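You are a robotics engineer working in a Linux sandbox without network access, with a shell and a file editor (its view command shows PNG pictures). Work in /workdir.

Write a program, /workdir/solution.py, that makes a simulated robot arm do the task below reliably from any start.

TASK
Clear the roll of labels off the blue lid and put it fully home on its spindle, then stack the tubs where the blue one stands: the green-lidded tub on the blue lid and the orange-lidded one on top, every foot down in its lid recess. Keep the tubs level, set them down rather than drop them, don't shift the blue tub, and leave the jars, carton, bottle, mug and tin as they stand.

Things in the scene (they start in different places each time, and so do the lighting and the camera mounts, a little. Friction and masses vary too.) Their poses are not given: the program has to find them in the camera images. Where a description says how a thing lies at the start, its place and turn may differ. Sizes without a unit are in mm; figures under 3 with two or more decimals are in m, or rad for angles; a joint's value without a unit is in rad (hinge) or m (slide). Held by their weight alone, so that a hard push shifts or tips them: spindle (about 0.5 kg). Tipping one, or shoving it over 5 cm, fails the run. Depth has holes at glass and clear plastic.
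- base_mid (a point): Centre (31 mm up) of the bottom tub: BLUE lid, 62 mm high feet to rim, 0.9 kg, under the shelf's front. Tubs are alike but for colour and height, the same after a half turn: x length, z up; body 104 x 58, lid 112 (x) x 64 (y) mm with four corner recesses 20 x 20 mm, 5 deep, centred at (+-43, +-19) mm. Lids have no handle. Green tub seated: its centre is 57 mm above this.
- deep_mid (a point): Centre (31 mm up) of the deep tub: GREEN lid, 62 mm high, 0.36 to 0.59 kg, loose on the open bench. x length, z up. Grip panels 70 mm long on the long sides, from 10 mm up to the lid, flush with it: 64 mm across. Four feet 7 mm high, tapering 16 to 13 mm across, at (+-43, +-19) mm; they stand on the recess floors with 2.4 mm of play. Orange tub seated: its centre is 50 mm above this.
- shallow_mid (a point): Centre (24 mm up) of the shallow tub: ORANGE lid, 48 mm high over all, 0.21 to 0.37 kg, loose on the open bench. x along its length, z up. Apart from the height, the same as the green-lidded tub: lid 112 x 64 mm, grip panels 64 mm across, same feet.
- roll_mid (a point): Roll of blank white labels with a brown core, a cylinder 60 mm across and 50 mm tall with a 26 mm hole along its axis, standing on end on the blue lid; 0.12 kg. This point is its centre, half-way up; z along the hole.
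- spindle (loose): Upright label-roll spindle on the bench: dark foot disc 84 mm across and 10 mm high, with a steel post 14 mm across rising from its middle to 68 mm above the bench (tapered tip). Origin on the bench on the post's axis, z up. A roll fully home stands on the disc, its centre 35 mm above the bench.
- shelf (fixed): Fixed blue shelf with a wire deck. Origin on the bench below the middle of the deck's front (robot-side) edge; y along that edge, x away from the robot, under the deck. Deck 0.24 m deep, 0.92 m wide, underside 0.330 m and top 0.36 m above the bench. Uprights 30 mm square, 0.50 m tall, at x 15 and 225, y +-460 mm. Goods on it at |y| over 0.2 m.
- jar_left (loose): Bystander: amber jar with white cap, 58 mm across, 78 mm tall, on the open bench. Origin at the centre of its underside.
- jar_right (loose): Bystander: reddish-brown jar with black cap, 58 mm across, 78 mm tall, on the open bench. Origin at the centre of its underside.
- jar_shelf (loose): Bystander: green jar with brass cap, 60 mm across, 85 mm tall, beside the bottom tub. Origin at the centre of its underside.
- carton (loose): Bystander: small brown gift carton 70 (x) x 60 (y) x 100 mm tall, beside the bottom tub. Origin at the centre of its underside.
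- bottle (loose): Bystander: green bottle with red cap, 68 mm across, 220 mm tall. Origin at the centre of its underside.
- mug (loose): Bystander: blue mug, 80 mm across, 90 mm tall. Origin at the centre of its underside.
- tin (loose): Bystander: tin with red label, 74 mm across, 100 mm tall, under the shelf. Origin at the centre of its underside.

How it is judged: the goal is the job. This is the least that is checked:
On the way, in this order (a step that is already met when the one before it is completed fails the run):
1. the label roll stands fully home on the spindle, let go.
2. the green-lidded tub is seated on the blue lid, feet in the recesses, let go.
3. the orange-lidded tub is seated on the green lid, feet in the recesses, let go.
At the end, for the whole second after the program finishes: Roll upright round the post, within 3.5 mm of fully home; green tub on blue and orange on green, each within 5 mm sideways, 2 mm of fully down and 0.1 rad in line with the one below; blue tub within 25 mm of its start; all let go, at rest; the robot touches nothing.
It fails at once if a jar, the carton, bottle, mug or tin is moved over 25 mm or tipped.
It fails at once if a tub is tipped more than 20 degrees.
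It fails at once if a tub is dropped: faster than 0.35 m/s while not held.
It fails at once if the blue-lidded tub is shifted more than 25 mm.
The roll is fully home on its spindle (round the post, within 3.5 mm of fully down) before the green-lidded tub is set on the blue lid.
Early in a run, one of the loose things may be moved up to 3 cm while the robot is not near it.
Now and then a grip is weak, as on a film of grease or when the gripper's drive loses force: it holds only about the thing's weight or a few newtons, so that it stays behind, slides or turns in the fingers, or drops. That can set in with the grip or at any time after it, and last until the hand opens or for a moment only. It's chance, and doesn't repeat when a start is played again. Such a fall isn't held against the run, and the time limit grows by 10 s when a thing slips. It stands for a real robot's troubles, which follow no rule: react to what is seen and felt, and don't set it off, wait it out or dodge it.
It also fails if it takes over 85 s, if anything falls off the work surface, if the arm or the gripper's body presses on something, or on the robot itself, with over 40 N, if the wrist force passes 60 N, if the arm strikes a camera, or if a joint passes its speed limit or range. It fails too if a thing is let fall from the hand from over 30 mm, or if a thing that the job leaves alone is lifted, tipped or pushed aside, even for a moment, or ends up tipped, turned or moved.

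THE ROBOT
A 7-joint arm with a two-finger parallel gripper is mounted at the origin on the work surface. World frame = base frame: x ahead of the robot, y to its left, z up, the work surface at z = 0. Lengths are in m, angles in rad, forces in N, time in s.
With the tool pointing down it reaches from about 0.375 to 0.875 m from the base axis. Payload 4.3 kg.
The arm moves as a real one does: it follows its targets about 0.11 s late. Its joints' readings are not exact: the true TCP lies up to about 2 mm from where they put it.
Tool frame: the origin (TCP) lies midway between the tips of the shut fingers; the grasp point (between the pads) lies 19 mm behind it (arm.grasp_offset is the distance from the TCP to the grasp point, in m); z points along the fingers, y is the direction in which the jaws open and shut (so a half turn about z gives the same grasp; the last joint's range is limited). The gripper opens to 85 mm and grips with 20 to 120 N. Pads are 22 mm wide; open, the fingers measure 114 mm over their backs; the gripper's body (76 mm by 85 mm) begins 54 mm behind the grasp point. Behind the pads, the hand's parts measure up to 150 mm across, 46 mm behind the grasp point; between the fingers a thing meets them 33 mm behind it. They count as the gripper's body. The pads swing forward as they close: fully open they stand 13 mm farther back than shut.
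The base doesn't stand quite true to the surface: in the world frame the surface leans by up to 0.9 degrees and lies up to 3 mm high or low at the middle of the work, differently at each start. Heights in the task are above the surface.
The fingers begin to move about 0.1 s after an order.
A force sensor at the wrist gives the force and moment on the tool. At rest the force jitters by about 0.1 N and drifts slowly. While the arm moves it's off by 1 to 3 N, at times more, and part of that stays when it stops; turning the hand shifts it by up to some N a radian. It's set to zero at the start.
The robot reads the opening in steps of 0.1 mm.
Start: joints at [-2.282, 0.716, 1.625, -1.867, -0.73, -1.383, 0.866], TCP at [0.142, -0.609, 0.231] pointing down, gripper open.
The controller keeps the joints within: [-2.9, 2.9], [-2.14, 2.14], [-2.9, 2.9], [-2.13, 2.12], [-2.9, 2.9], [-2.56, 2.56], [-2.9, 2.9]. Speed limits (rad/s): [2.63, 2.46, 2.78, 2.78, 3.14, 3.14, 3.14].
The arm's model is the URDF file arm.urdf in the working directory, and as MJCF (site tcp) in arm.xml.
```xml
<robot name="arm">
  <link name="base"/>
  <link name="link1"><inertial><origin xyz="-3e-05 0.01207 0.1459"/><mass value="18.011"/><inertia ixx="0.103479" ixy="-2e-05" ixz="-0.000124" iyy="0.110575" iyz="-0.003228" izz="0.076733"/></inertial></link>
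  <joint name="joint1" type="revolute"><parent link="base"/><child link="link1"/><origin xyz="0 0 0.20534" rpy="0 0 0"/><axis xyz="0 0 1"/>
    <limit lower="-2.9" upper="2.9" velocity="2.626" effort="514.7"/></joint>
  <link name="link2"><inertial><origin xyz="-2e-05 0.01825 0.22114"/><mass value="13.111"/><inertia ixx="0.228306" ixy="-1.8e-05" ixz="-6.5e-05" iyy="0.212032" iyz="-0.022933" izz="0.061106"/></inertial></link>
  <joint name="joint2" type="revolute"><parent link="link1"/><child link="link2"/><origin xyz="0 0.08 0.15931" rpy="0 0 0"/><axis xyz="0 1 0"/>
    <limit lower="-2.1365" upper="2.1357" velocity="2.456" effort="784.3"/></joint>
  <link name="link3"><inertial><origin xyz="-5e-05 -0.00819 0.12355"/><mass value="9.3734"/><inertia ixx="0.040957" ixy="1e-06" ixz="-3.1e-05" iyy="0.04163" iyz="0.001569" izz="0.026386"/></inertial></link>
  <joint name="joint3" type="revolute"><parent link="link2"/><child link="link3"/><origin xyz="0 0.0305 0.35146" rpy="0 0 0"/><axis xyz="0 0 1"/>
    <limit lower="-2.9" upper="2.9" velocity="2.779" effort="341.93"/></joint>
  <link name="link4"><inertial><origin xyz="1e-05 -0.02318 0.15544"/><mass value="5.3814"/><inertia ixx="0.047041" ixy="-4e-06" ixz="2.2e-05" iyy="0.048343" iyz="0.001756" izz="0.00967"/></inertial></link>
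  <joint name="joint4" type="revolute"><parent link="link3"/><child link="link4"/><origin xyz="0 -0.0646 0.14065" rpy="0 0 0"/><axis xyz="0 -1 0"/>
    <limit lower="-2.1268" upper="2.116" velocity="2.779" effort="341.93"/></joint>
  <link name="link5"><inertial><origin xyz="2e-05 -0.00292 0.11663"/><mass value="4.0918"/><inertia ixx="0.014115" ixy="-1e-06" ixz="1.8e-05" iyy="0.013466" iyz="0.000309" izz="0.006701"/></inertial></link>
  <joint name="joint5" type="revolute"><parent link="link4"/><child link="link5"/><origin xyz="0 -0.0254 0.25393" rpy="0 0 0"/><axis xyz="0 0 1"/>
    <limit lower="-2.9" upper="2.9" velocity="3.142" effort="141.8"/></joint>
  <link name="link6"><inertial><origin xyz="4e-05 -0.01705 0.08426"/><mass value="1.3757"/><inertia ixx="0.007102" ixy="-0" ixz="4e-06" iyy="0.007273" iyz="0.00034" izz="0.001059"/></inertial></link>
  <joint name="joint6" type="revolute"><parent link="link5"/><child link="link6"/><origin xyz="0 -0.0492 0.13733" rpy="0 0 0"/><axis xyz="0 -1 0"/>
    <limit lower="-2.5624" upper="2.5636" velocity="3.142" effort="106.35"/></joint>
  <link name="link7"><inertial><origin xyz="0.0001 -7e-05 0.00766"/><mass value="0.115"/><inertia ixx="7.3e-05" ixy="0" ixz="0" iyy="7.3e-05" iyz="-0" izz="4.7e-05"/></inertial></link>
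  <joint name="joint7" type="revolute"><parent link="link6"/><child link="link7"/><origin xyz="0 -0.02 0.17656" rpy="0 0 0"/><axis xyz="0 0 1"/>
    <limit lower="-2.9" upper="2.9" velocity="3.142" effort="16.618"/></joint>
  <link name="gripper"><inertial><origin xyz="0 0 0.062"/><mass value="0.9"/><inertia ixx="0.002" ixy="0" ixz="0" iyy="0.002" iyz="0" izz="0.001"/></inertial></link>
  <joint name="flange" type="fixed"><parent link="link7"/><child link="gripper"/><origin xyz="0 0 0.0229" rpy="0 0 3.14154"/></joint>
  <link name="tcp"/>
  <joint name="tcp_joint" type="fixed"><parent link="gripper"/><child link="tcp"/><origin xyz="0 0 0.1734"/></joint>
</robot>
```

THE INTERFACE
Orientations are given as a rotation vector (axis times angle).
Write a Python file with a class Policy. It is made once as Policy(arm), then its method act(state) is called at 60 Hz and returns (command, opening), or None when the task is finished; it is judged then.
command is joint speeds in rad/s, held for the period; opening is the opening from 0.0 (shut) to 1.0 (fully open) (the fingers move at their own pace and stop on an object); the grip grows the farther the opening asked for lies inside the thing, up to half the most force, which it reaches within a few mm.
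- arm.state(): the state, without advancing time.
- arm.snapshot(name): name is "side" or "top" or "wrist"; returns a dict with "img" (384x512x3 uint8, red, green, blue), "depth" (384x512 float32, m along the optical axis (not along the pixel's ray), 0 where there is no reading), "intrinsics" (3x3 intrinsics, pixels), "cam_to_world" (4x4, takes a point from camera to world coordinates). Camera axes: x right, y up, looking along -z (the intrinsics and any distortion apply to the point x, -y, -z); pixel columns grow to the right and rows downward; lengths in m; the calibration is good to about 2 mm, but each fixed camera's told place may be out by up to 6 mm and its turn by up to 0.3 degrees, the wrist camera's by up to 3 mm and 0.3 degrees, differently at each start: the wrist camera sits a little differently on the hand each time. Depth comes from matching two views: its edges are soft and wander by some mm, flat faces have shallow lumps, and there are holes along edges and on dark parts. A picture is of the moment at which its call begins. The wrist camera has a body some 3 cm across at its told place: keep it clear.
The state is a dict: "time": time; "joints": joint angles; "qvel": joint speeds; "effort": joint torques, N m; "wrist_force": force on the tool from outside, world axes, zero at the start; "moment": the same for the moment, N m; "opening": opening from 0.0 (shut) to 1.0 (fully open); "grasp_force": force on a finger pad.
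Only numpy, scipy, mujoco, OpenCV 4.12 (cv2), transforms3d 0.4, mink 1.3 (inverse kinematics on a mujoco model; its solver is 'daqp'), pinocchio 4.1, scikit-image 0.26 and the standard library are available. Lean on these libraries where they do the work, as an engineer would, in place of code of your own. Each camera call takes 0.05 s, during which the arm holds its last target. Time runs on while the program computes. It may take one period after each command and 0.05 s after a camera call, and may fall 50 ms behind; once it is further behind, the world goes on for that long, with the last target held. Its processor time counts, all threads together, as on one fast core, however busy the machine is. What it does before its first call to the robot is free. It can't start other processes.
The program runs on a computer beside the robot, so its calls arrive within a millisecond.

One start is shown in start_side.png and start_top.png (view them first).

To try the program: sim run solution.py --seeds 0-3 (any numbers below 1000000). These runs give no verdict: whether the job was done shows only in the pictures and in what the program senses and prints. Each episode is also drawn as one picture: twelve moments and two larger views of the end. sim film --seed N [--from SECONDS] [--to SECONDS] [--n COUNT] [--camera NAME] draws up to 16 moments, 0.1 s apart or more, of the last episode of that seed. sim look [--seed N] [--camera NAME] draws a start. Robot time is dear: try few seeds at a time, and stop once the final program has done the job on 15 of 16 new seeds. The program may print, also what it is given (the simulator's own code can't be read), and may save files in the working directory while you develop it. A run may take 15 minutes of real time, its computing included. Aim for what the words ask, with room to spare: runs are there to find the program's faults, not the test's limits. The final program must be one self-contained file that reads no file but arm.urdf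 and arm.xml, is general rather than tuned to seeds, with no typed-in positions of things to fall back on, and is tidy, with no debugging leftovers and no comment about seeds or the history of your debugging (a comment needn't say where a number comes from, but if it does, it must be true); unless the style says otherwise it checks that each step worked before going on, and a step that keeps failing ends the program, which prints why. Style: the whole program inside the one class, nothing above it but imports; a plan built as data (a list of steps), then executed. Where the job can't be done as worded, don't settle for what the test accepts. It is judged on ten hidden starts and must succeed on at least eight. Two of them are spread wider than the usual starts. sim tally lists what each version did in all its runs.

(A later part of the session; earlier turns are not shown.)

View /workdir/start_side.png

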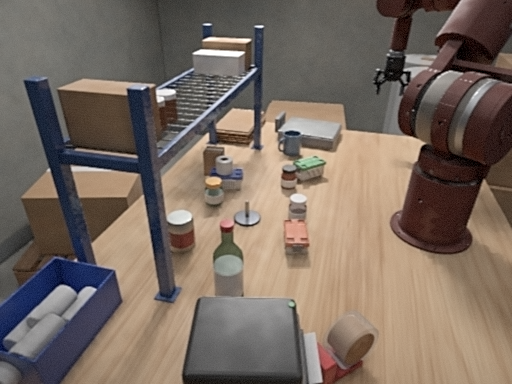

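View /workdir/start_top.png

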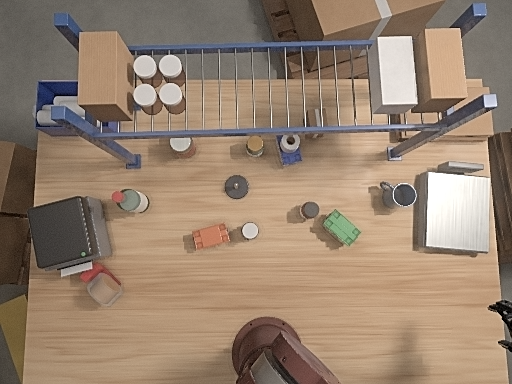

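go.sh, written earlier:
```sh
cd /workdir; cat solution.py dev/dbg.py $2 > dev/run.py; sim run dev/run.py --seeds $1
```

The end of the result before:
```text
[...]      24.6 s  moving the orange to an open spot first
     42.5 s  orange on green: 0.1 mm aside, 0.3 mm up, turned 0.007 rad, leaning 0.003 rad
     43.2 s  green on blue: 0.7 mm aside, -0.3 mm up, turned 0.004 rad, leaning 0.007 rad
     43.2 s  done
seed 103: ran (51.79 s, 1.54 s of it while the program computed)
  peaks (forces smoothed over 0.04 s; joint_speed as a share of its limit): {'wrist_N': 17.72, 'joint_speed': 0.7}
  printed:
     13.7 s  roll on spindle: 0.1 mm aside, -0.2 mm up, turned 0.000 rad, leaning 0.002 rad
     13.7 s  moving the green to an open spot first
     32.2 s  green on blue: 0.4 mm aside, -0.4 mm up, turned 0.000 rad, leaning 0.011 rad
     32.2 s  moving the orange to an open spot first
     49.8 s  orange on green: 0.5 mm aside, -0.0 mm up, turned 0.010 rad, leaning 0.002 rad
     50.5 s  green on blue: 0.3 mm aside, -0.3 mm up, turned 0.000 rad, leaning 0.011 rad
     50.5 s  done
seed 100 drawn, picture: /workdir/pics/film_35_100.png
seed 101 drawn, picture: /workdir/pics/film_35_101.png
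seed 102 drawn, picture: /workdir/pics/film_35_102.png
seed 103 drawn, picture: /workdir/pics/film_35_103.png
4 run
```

```bash
cd /workdir/dev && grep -n "grasp_force" fake.py
```

View /workdir/pics/film_35_100.png

View /workdir/pics/film_35_101.png

View /workdir/pics/film_35_102.png

View /workdir/pics/film_35_103.png

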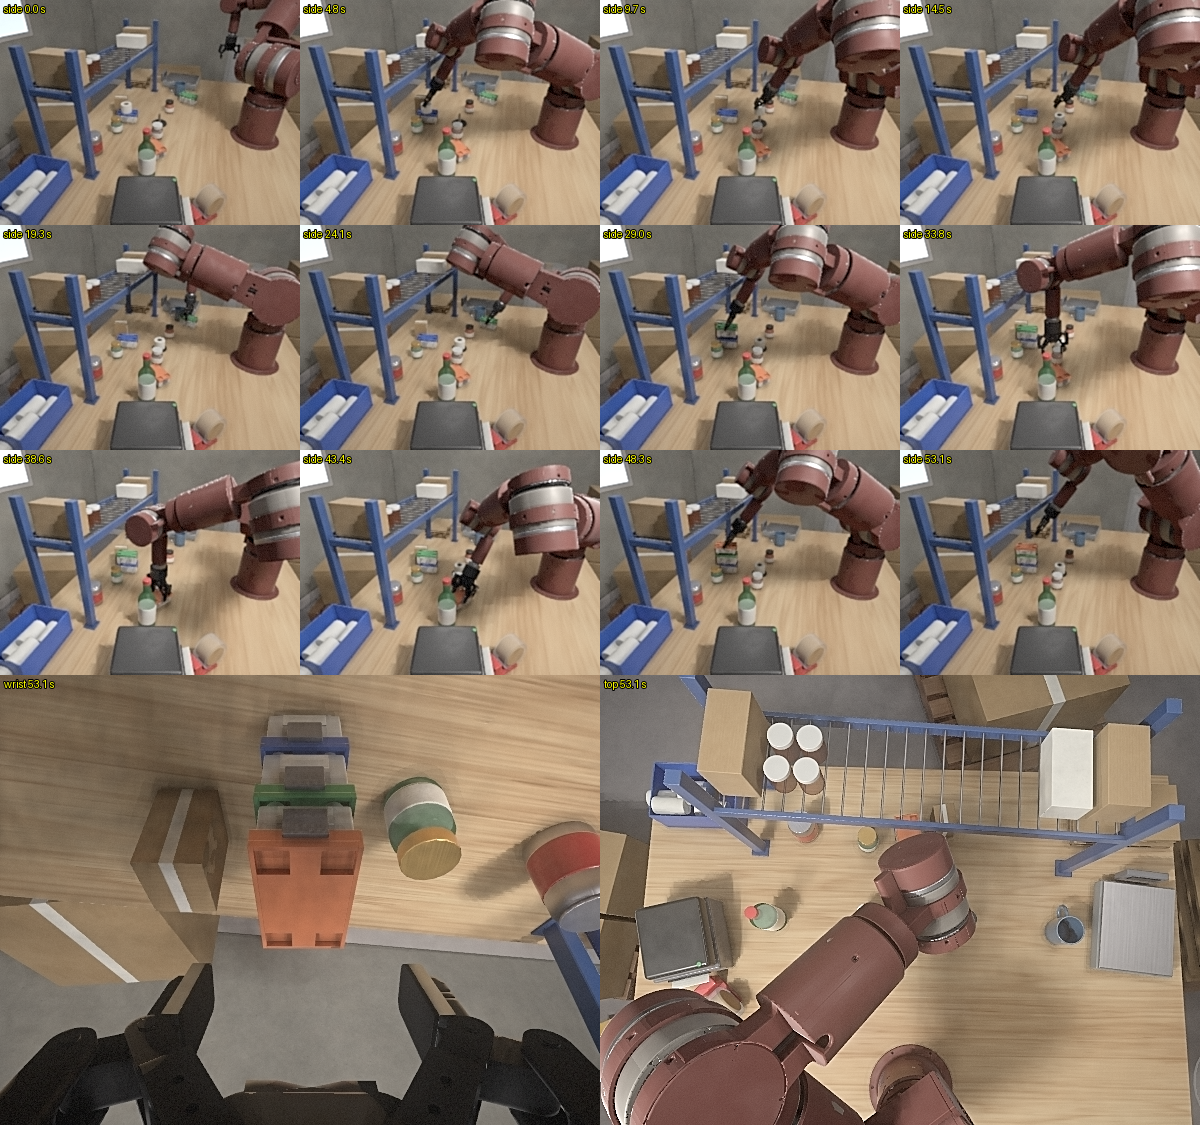

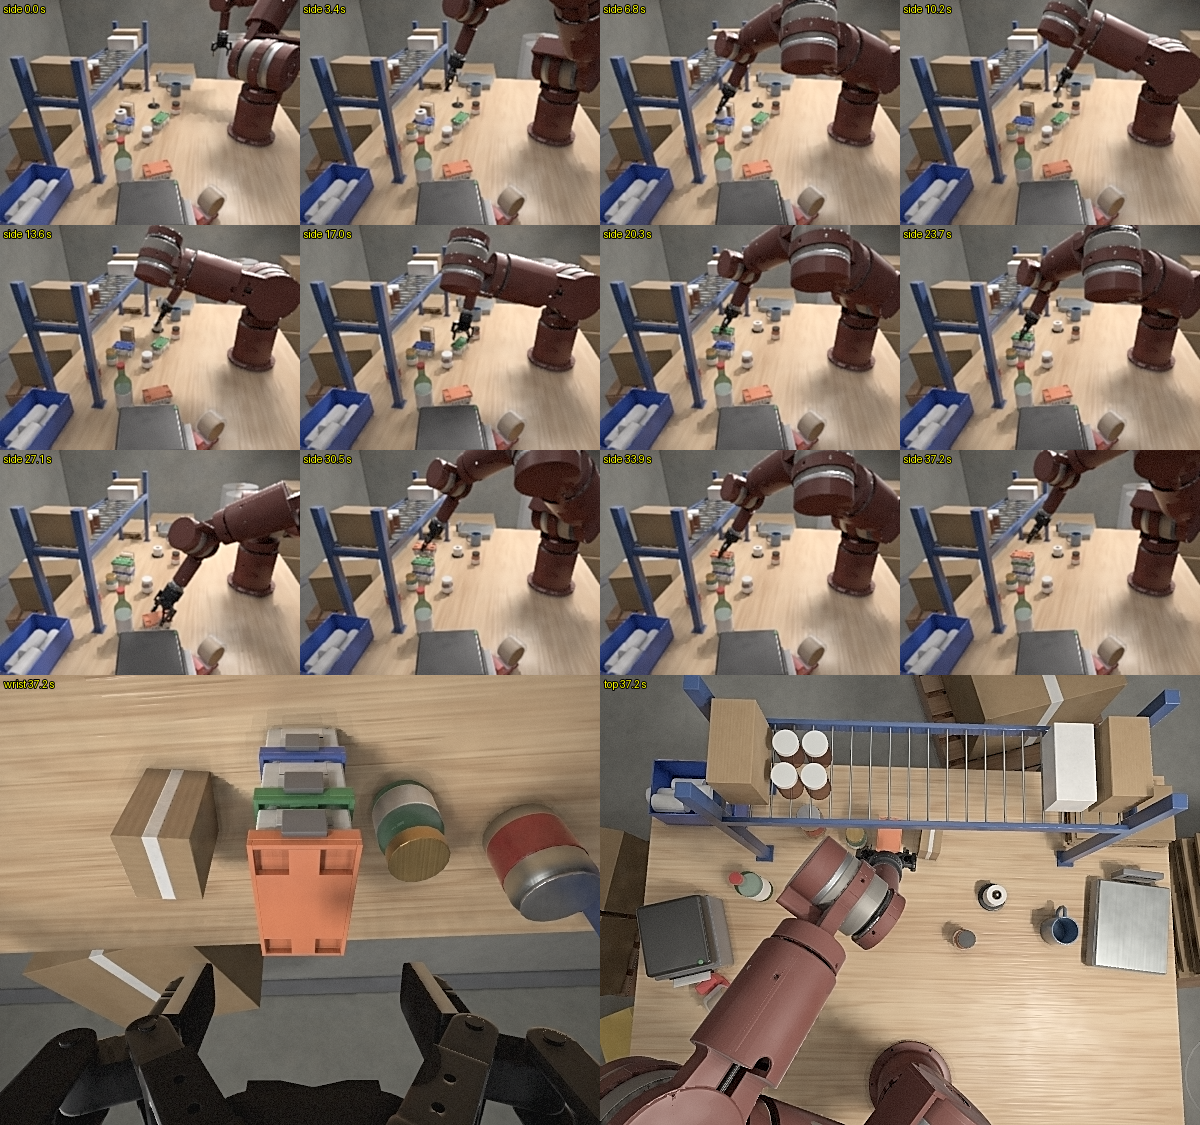

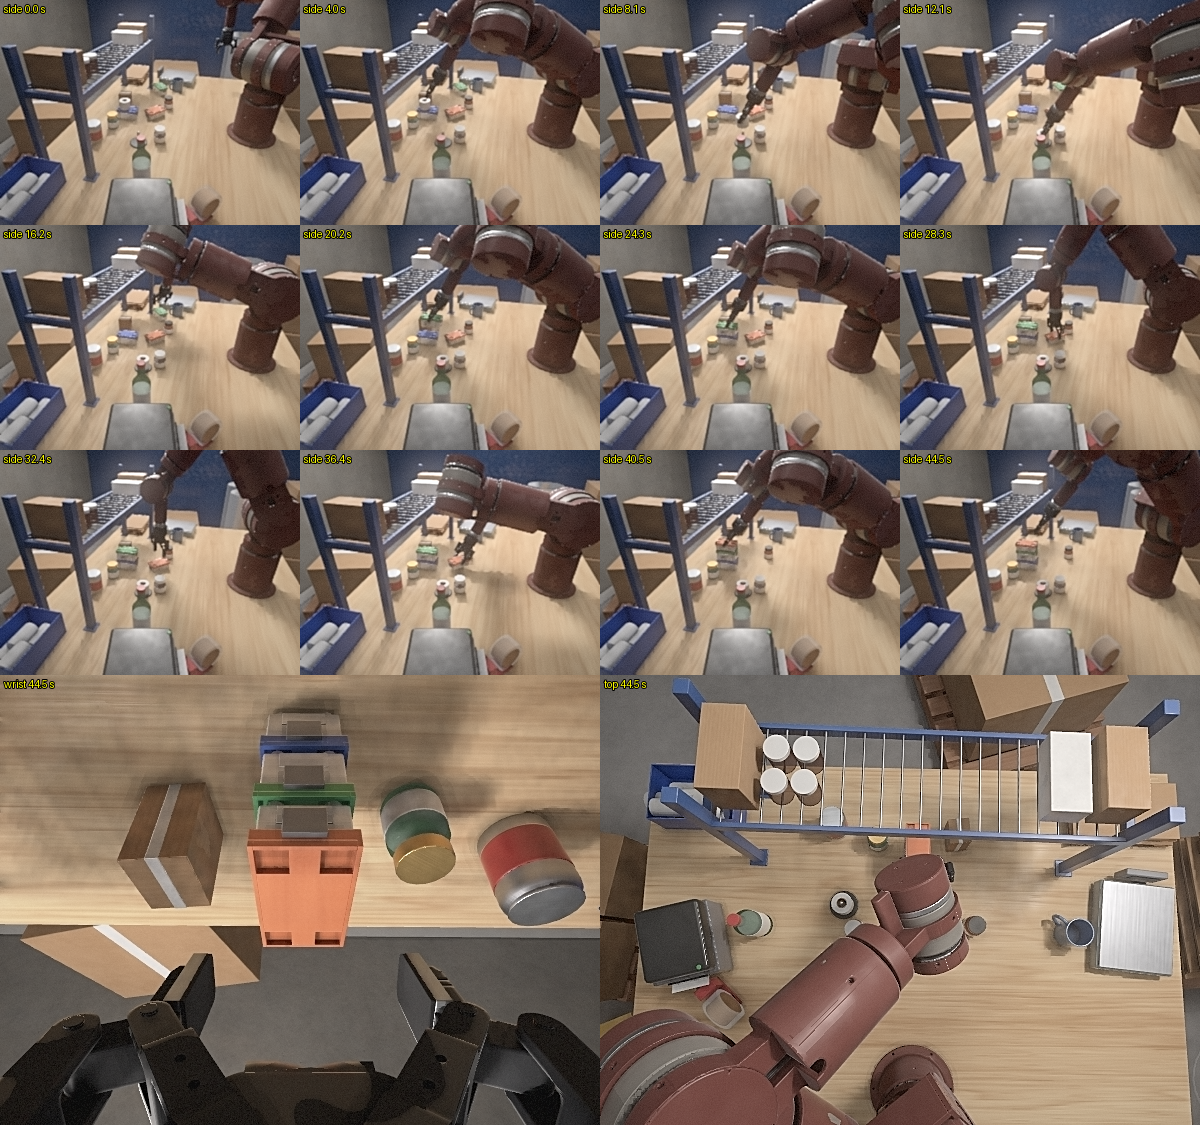

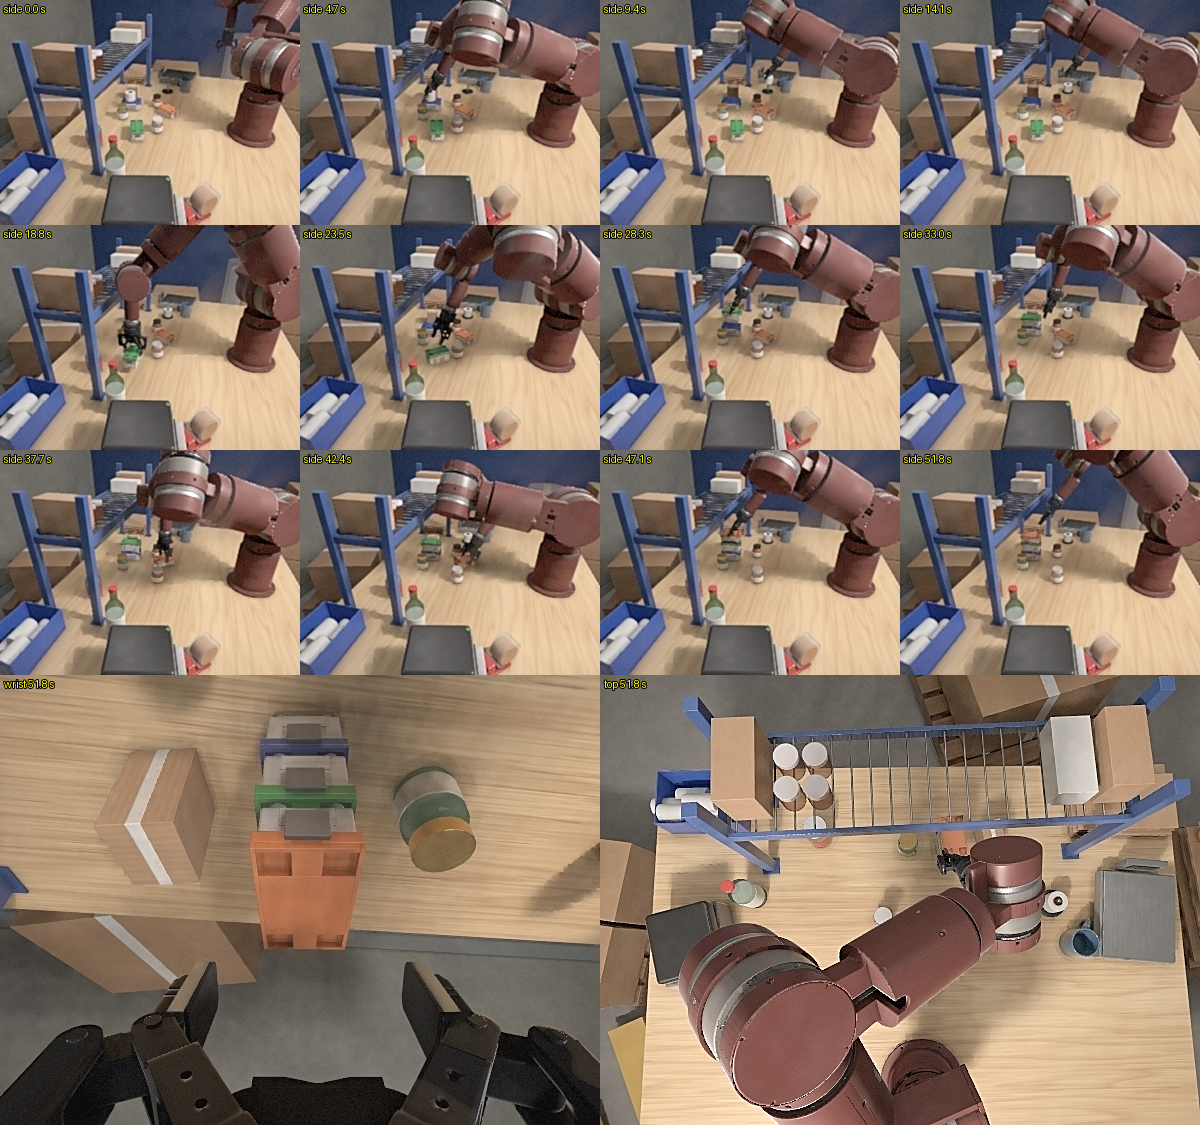

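```bash
cd /workdir/dev && grep -n "state\|force" fake.py | head -20
```

```bash
cd /workdir && sim run solution.py --seeds 104-107
```

```text
7:    def say(s,t):s.msgs.append(f"{s.state['time']:.1f} {t}")
26:    st=dict(d['st']);p.state=st;p.joints=st['joints'].copy();list(p.survey());p.fake=True;p.plan[0]=(p.register,(),0)
```

```text
seed 104: ran (36.63 s, 0.84 s of it while the program computed)
  peaks (forces smoothed over 0.04 s; joint_speed as a share of its limit): {'wrist_N': 14.8, 'joint_speed': 0.71}
  printed:
     14.3 s  roll on spindle: 0.6 mm aside, -0.2 mm up, turned 0.000 rad, leaning 0.005 rad
     24.0 s  green on blue: 0.9 mm aside, -0.3 mm up, turned 0.003 rad, leaning 0.011 rad
     34.6 s  orange on green: 0.6 mm aside, 0.5 mm up, turned 0.007 rad, leaning 0.007 rad
     35.3 s  green on blue: 0.7 mm aside, -0.5 mm up, turned 0.003 rad, leaning 0.011 rad
     35.3 s  done
seed 105: ran (39.52 s, 1.27 s of it while the program computed)
  peaks (forces smoothed over 0.04 s; joint_speed as a share of its limit): {'wrist_N': 18.74, 'joint_speed': 0.71}
  printed:
     14.2 s  roll on spindle: 1.0 mm aside, -0.0 mm up, turned 0.000 rad, leaning 0.008 rad
     14.2 s  moving the green to an open spot first
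     31.6 s  green on blue: 0.5 mm aside, -0.1 mm up, turned 0.001 rad, leaning 0.007 rad
     34.1 s  make_reachable orange: no grasp is both clear and within reach
     34.8 s  make_reachable orange: no grasp is both clear and within reach
     35.5 s  make_reachable orange: no grasp is both clear and within reach
     36.2 s  make_reachable orange: no grasp is both clear and within reach
     36.9 s  make_reachable orange: no grasp is both clear and within reach
     37.5 s  make_reachable orange: no grasp is both clear and within reach
     38.2 s  giving up: 'make_reachable orange' keeps failing (no grasp is both clear and within reach)
seed 106: ran (53.59 s, 1.16 s of it while the program computed)
  peaks (forces smoothed over 0.04 s; joint_speed as a share of its limit): {'wrist_N': 19.85, 'joint_speed': 0.71}
  printed:
     13.6 s  roll on spindle: 0.7 mm aside, -0.0 mm up, turned 0.000 rad, leaning 0.005 rad
     13.6 s  moving the green to an open spot first
     32.4 s  green on blue: 0.6 mm aside, -0.3 mm up, turned 0.001 rad, leaning 0.011 rad
     32.4 s  moving the orange to an open spot first
     51.6 s  orange on green: 0.5 mm aside, 0.4 mm up, turned 0.006 rad, leaning 0.007 rad
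     52.3 s  green on blue: 0.4 mm aside, -0.6 mm up, turned 0.001 rad, leaning 0.011 rad
     52.3 s  done
seed 107: ran (44.4 s, 1.53 s of it while the program computed)
  peaks (forces smoothed over 0.04 s; joint_speed as a share of its limit): {'wrist_N': 18.21, 'joint_speed': 0.71}
  printed:
     14.0 s  roll on spindle: 1.0 mm aside, -0.6 mm up, turned 0.000 rad, leaning 0.005 rad
     14.0 s  moving the green to an open spot first
     32.3 s  green on blue: 0.8 mm aside, -0.5 mm up, turned 0.008 rad, leaning 0.010 rad
     42.4 s  orange on green: 0.5 mm aside, -0.2 mm up, turned 0.004 rad, leaning 0.008 rad
     43.1 s  green on blue: 0.7 mm aside, -0.5 mm up, turned 0.008 rad, leaning 0.010 rad
     43.1 s  done
seed 104 drawn, picture: /workdir/pics/film_39_104.png
seed 105 drawn, picture: /workdir/pics/film_39_105.png
seed 106 drawn, picture: /workdir/pics/film_39_106.png
seed 107 drawn, picture: /workdir/pics/film_39_107.png
4 run
```

View /workdir/pics/film_39_105.png

```bash
cd /workdir && sim look --seed 105 --camera top; cat dev/fake.py dev/dbg.py dev/go.sh dev/mp.py dev/vw.py; ls dev data
```

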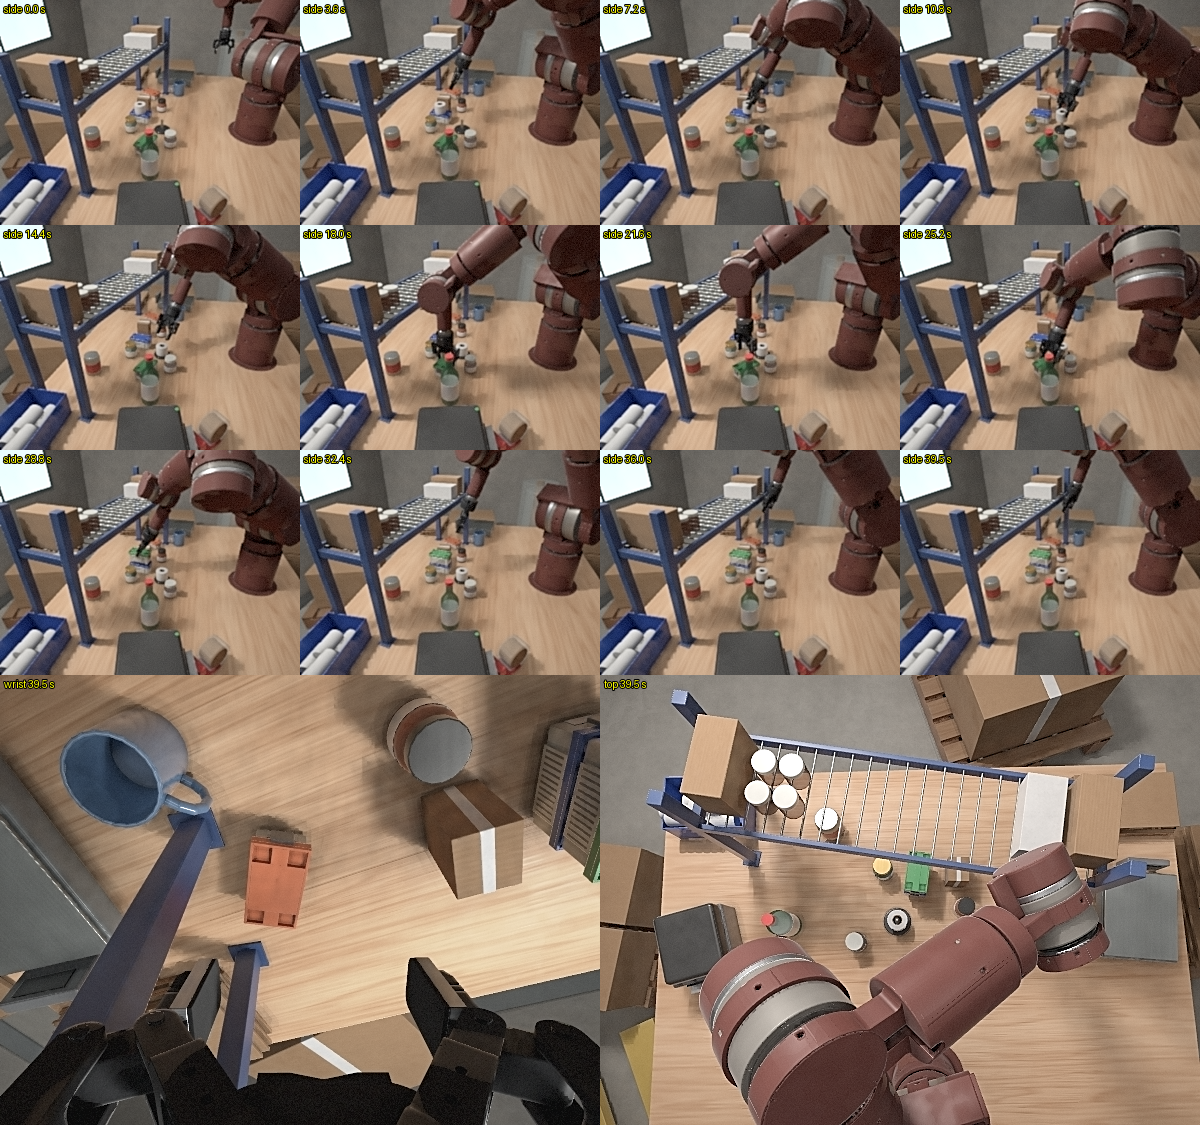

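```text
picture: /workdir/pics/look_9.png
# kinematic dry run of the planner on recorded clutter with the job things re-placed at random
from off import *
from types import SimpleNamespace as NS
from scipy.spatial import cKDTree
from multiprocessing import Pool
class F(Policy):
    def say(s,t):s.msgs.append(f"{s.state['time']:.1f} {t}")
    def view(s,c):
        if not s.fake:return super().view(c)
        return NS(points=np.zeros((8,8,3)),smooth=np.zeros((8,8),bool))
    def look_around(s):pass
    def absorb(s,v):
        if not s.fake:super().absorb(v)
    def spot(s,v,*n):
        if not s.fake:super().spot(v,*n)
    def refine(s,*a,**k):pass
    def measure_grip(s,w):pass
    def register(s):yield from ()
    def gripping(s):return True
    def lower(s,goal,**k):
        yield from s.line(goal);yield from s.wait(2);return 0
    def follow(s,path,*a,**k):
        s.rooms.append(min(map(s.body_clearance,path[1:])));yield from super().follow(path,*a,**k)
def run(i):
    rng=np.random.default_rng(i);d=pickle.load(open(f'data/p{i%12 if i<1000 else 5}.pkl','rb'));p=F(Arm(d));p.fake=False;p.msgs=[];p.rooms=[]
    st=dict(d['st']);p.state=st;p.joints=st['joints'].copy();list(p.survey());p.fake=True;p.plan[0]=(p.register,(),0)
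    if i>=12:
        for n in ('spindle','green','orange'):del p.things[n]
        for n in ('spindle','green','orange'):
            while 1:
                T=p.upright((rng.uniform(.39,p.shelf[0,3]-.05),rng.uniform(-.4,.4),p.SIZE[n][2]),rng.uniform(0,3.14))
                o=np.vstack([p.clutter]+[p.apply(U,p.outline(k,.008)) for k,U in p.things.items()])[:,:2]
                if np.hypot(*T[:2,3])>.42 and cKDTree(o).query(p.apply(T,p.outline(n,.008))[:,:2])[0].min()>.035:break
            p.things[n]=T
    lay={k:(T[:2,3].round(3).tolist(),round(np.degrees(np.arctan2(T[1,0],T[0,0])))) for k,T in p.things.items()}
    t=time.process_time();big=0
    while 1:
        t0=time.process_time();r=p.act(st);dt=time.process_time()-t0;big+=max(0,dt-.017)
        if r is None:break
        st['joints']=p.joints.copy();st['time']+=1/60
    return i,st['time'],big,min(p.rooms),[m for m in p.msgs if ' on ' not in m],lay
if __name__=='__main__':
    R=Pool(4).map(run,range(int(sys.argv[1]),int(sys.argv[2])),1)
    for i,t,c,r,m,lay in R:
        bad=any(':' in x for x in m)
        if bad or c>4:print(i,f'{t:.0f}s cpu {c:.1f} room {r:.4f}',m[:4],m[-1],lay)
    print('done',sum('done' in r[4][-1] for r in R),'of',len(R),'turns',sum('moving' in x for r in R for x in r[4]),'time',np.percentile([r[1] for r in R],[50,100]),'cpu',np.percentile([r[2] for r in R],[50,90,100]),'room',np.percentile([r[3] for r in R],[0,10,50]))

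import pickle, time, os
Base=Policy
class Policy(Base):
    def __init__(s,arm):
        s.shots=[];s.trace=[];s.cpu=0
        outer=s;n=len([f for f in os.listdir('data') if f.startswith('r')]);print('log',n);s.f=open(f'data/r{n}.pkl','wb');s.n=n
        class A:
            def snapshot(_,n):
                d=arm.snapshot(n);outer.shots.append(0);outer.roll_log();pickle.dump(('shot',outer.state['time'],n,d,outer.bench,outer.top_fix,dict(outer.things),outer.clutter,outer.shelf),outer.f);outer.f.flush();return d
        super().__init__(A())
    def roll_log(s):
        if len(s.shots)%20==0:s.f=open(f'data/x{s.n}_{len(s.shots)//20}.pkl','wb')
    def build_plan(s):
        def wrap(f):
            def g(*a):
                yield from f(*a)
            g.__name__=f.__name__;return g
        return [(wrap(f),a,r) for f,a,r in super().build_plan()]
    def fit(s,v,name,pose,loose):
        T=super().fit(v,name,pose,loose)
        f=lambda T:f'{(T[:3,3]*1000).round(1)} yaw {np.degrees(np.arctan2(T[1,0],T[0,0])):.1f} up {T[:2,2].round(3)}'
        s.say(f'   fit#{len(s.shots)-1} {name} '+(f'{f(T)} moved {((T-pose)[:3,3]*1000).round(1)}' if T is not None else 'FAILED '+f(pose)));return T
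    def best_grasp(s,name,tilts,*a):
        g=super().best_grasp(name,tilts,*a)
        s.say(f'   grasp {name} '+(f'{g.pose[:3].round(3)} {np.degrees(g.pose[3:]).round(0)} slide {g.slide} room {g.room:.4f}' if g else 'none'));return g
    def lower(s,goal,**k):
        r=yield from super().lower(goal,**k)
        s.say(f'   lower short {r*1000:.1f} err {((s.tool_now()[:3,3]-goal[:3])*1000).round(1)} F {s.state["wrist_force"].round(1)}');return r
    def act(s,st):
        t=time.process_time()
        try: r=super().act(st)
        except Exception:
            import traceback;print(traceback.format_exc());r=None
        s.cpu+=time.process_time()-t
        g=st['grasp_force'];F=np.linalg.norm(st['wrist_force'])
        if F>28 and st['time']-getattr(s,'ff',-9)>.3: s.ff=st['time'];s.say(f'   FORCE {F:.0f}')
        if s.held and g<40 and st['time']-getattr(s,'wk',-9)>3: s.wk=st['time'];s.say(f'   WEAK {g:.0f}')
        pickle.dump(('tick',st,s.joints.copy(),s.opening),s.f);s.f.flush()
        return r
cd /workdir; cat solution.py dev/dbg.py $2 > dev/run.py; sim run dev/run.py --seeds $1
from vw import *
def state(n,k):
    S,L=load(n);k=k%len(S);p,v,d=replay(n,k);p.clutter,p.shelf=S[k][6:8];p.hand=np.vstack([p.HAND,[*p.camera[:3,3],p.CAMERA_RADIUS]])
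    p.joints=min(L,key=lambda l:abs(l[0]['time']-S[k][0]))[1];p.pose=p.hand_pose(p.tool_at(p.joints));return p
def pic(p,poses=()):
    M=np.zeros((560,960,3),np.uint8);cl=p.clutter;px=lambda x,y:(int(480-y*800),int((.85-x)*800))
    for x,y,z in cl[np.argsort(cl[:,2])]:cv2.circle(M,px(x,y),1,tuple(map(int,zcol(np.array([[z]]),np.array([[True]]),0,.22)[0,0])),-1)
    for n,T in p.things.items():
        for x,y,z in p.apply(T,p.outline(n,.008)):cv2.circle(M,px(x,y),0,(255,255,255),-1)
    a=p.apply(p.shelf,np.array([[0,-.475,0],[0,.475,0]]));cv2.line(M,px(*a[0,:2]),px(*a[1,:2]),(255,0,255))
    for pose in poses:
        for (x,y,z),r in zip(p.apply(p.tool(pose),p.hand[:,:3]),p.hand[:,3]):cv2.circle(M,px(x,y),int(r*800),(0,200,255),1)
    return M
def why(p,name,tilts):
    p.map_obstacles(without=name)
    for t in tilts:
        for g in p.grasps(name,np.radians(t)):
            q=p.solve(g);gp=p.gaps(p.apply(p.tool(g),p.hand[:,:3]),p.hand[:,3])
            print(name,g[:3].round(3),np.degrees(g[3:]).round(),'hand',gp.min().round(4),gp.argmin(),'q',q if q is None else (q.round(2),p.body_clearance(q).round(4)))
if __name__=='__main__':
    ims=[]
    p=state(5,-1);why(p,'orange',(0,15,36));ims.append(pic(p,p.grasps('orange',0)[:1]))
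    p=state(8,-1);why(p,'green',(-15,0,15,28));ims.append(pic(p,p.grasps('green',0)[:1]))
    p=state(6,8);ims.append(pic(p,[p.pose]));print(p.pose,p.joints)
    p=state(6,-1);ims.append(pic(p,[p.pose]));print(p.pose,p.joints)
    cv2.imwrite('pics/a.png',np.vstack([np.hstack(ims[:2]),np.hstack(ims[2:])]))
    S,L=load(6)
    for st,q,o in L:
        if np.linalg.norm(st['wrist_force'])>30:print(st['time'],st['wrist_force'],st['opening']*85,st['grasp_force'])
from off import *
import itertools
def replay(n,k):
    S,L=load(n);t,cam,d,bench,fix,things=S[k][:6];p=Policy(Arm({cam:d}));p.bench=bench;p.top_fix=fix;p.things=dict(things)
    p.camera=np.linalg.inv(fk(L[0][0]['joints']))@S[1][2]['cam_to_world'];p.state=min(L,key=lambda l:abs(l[0]['time']-t))[0]
    return p,p.view(cam),d
def draw(p,v,d,name,T,guess=None):
    im=cv2.resize(d['img'][...,::-1],None,fx=3,fy=3,interpolation=cv2.INTER_CUBIC)
    def pr(P):
        c=p.apply(np.linalg.inv(v.frame),P);return ((c@v.lens.T)[:,:2]/c[:,2:]*3+1).round().astype(int)
    pts,edge=p.evidence(v,name,T,False)[:2]
    for u in pr(pts):cv2.circle(im,tuple(map(int,u)),1,(0,255,255),-1)
    for u in edge:cv2.circle(im,tuple(int(a*3+1) for a in u),1,(0,0,255),-1)
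    l,w,h=p.SIZE[name]
    if name in p.TUBS:
        for z in (0,-p.LID_THICKNESS):cv2.polylines(im,[pr(p.apply(T,np.array([[l/2,w/2,z],[l/2,-w/2,z],[-l/2,-w/2,z],[-l/2,w/2,z]])))],True,(255,255,255),1)
    else:
        a=np.linspace(0,6.28,40)
        for z in (0,-h):cv2.polylines(im,[pr(p.apply(T,np.c_[np.cos(a)*l/2,np.sin(a)*l/2,a*0+z]))],True,(255,0,255),1)
    return im[200:1000,460:1100]
if __name__=='__main__':
    ims=[]
    for a in sys.argv[1:]:
        n,k,name=a.split(',');p,v,d=replay(n,int(k))
        if name=='roll':p.spot(v,name)
        T=p.fit(v,name,p.things[name],'z')
        print(a,T is not None and desc(T));ims.append(draw(p,v,d,name,T if T is not None else p.things[name]))
    while len(ims)%3:ims.append(ims[0]*0)
    cv2.imwrite('pics/a.png',np.vstack([np.hstack(ims[i:i+3]) for i in range(0,len(ims),3)]))
data:
m0.pkl
p0.pkl
p1.pkl
p10.pkl
p11.pkl
p2.pkl
p3.pkl
p4.pkl
p5.pkl
p6.pkl
p7.pkl
p8.pkl
p9.pkl
r0.pkl
r1.pkl
r10.pkl
r11.pkl
r12.pkl
r13.pkl
r14.pkl
r15.pkl
r16.pkl
r2.pkl
r3.pkl
r4.pkl
r5.pkl
r6.pkl
r7.pkl
r8.pkl
r9.pkl
x15_1.pkl
x16_1.pkl

dev:
c.py
cmp.py
dbg.py
ed.py
fake.py
g.py
go.sh
inj.py
inj.tmpl
k.py
k2.py
k3.py
lie.py
mp.py
o.py
off.py
pics
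probe.py
probe2.py
run.py
t.py
tr.py
u.py
vw.py
```

View /workdir/pics/look_9.png

```bash
cd /workdir && cat dev/probe.py dev/off.py; sim --help | head -30
```

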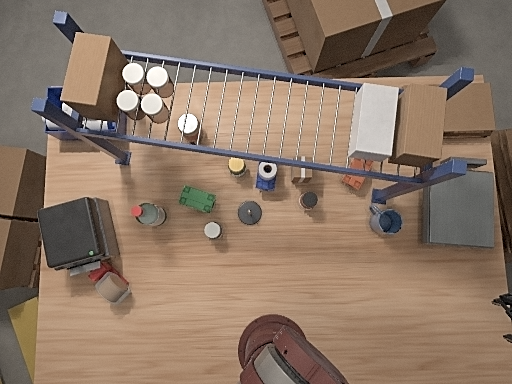

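```text
import numpy as np, pickle, time, os
class Policy:
    def __init__(s, arm):
        s.arm=arm
        print([a for a in dir(arm) if not a.startswith('_')], arm.grasp_offset)
    def act(s, st):
        d={n:s.arm.snapshot(n) for n in ('top','side','wrist')}
        d['top2']=s.arm.snapshot('top')
        d['st']=st
        n=len([f for f in os.listdir('data') if f.startswith('p')])
        pickle.dump(d,open(f'data/p{n}.pkl','wb'))
        if n==0:
            print(st)
            for k in ('top','side','wrist'): print(k,{a:(b if np.size(b)<20 else b.shape) for a,b in d[k].items()})
        return None
import sys,os,time;os.chdir('/workdir');sys.path[:0]=['/workdir','/workdir/dev']
from u import *
from solution import Policy
class Arm:
    def __init__(s,d):s.d=d
    def snapshot(s,n):return s.d[n]
def desc(T): return f'{T[:3,3]*1000} yaw {np.degrees(np.arctan2(T[1,0],T[0,0])):.2f} up {T[:2,2]}'
def make(i):
    d=pickle.load(open(f'data/p{i}.pkl','rb'));p=Policy(Arm(d));p.state=d['st'];p.joints=d['st']['joints'].copy()
    list(p.survey());return p
if __name__=='__main__':
  np.set_printoptions(precision=3)
  for i in range(12):
    t=time.process_time();p=make(i);print(i,round(time.process_time()-t,2),'shelf',desc(p.shelf),len(p.clutter))
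    for k,T in p.things.items():print('    ',k,desc(T))
  p=make(0)
  S,L=pickle.load(open('data/m0.pkl','rb'))
  for j,names in enumerate((('green','orange','spindle','roll','blue'),('roll','blue'),('roll','blue'),('spindle',),('green','orange'),('orange',),('orange',))):
    p.arm.d=S[j];p.state=S[j]['st'];v=p.view('wrist')
    if j==0: print(p.levelling(v))
    for n in names:
        if n!='blue':p.spot(v,n)
        t=time.process_time();T=p.fit(v,n,p.things[n],n!='spindle');print(j,n,desc(p.things[n]),'->',T is not None and desc(T),round(time.process_time()-t,3))
usage: sim [-h] {run,look,film,tally} ...

positional arguments:
  {run,look,film,tally}

options:
  -h, --help            show this help message and exit
```

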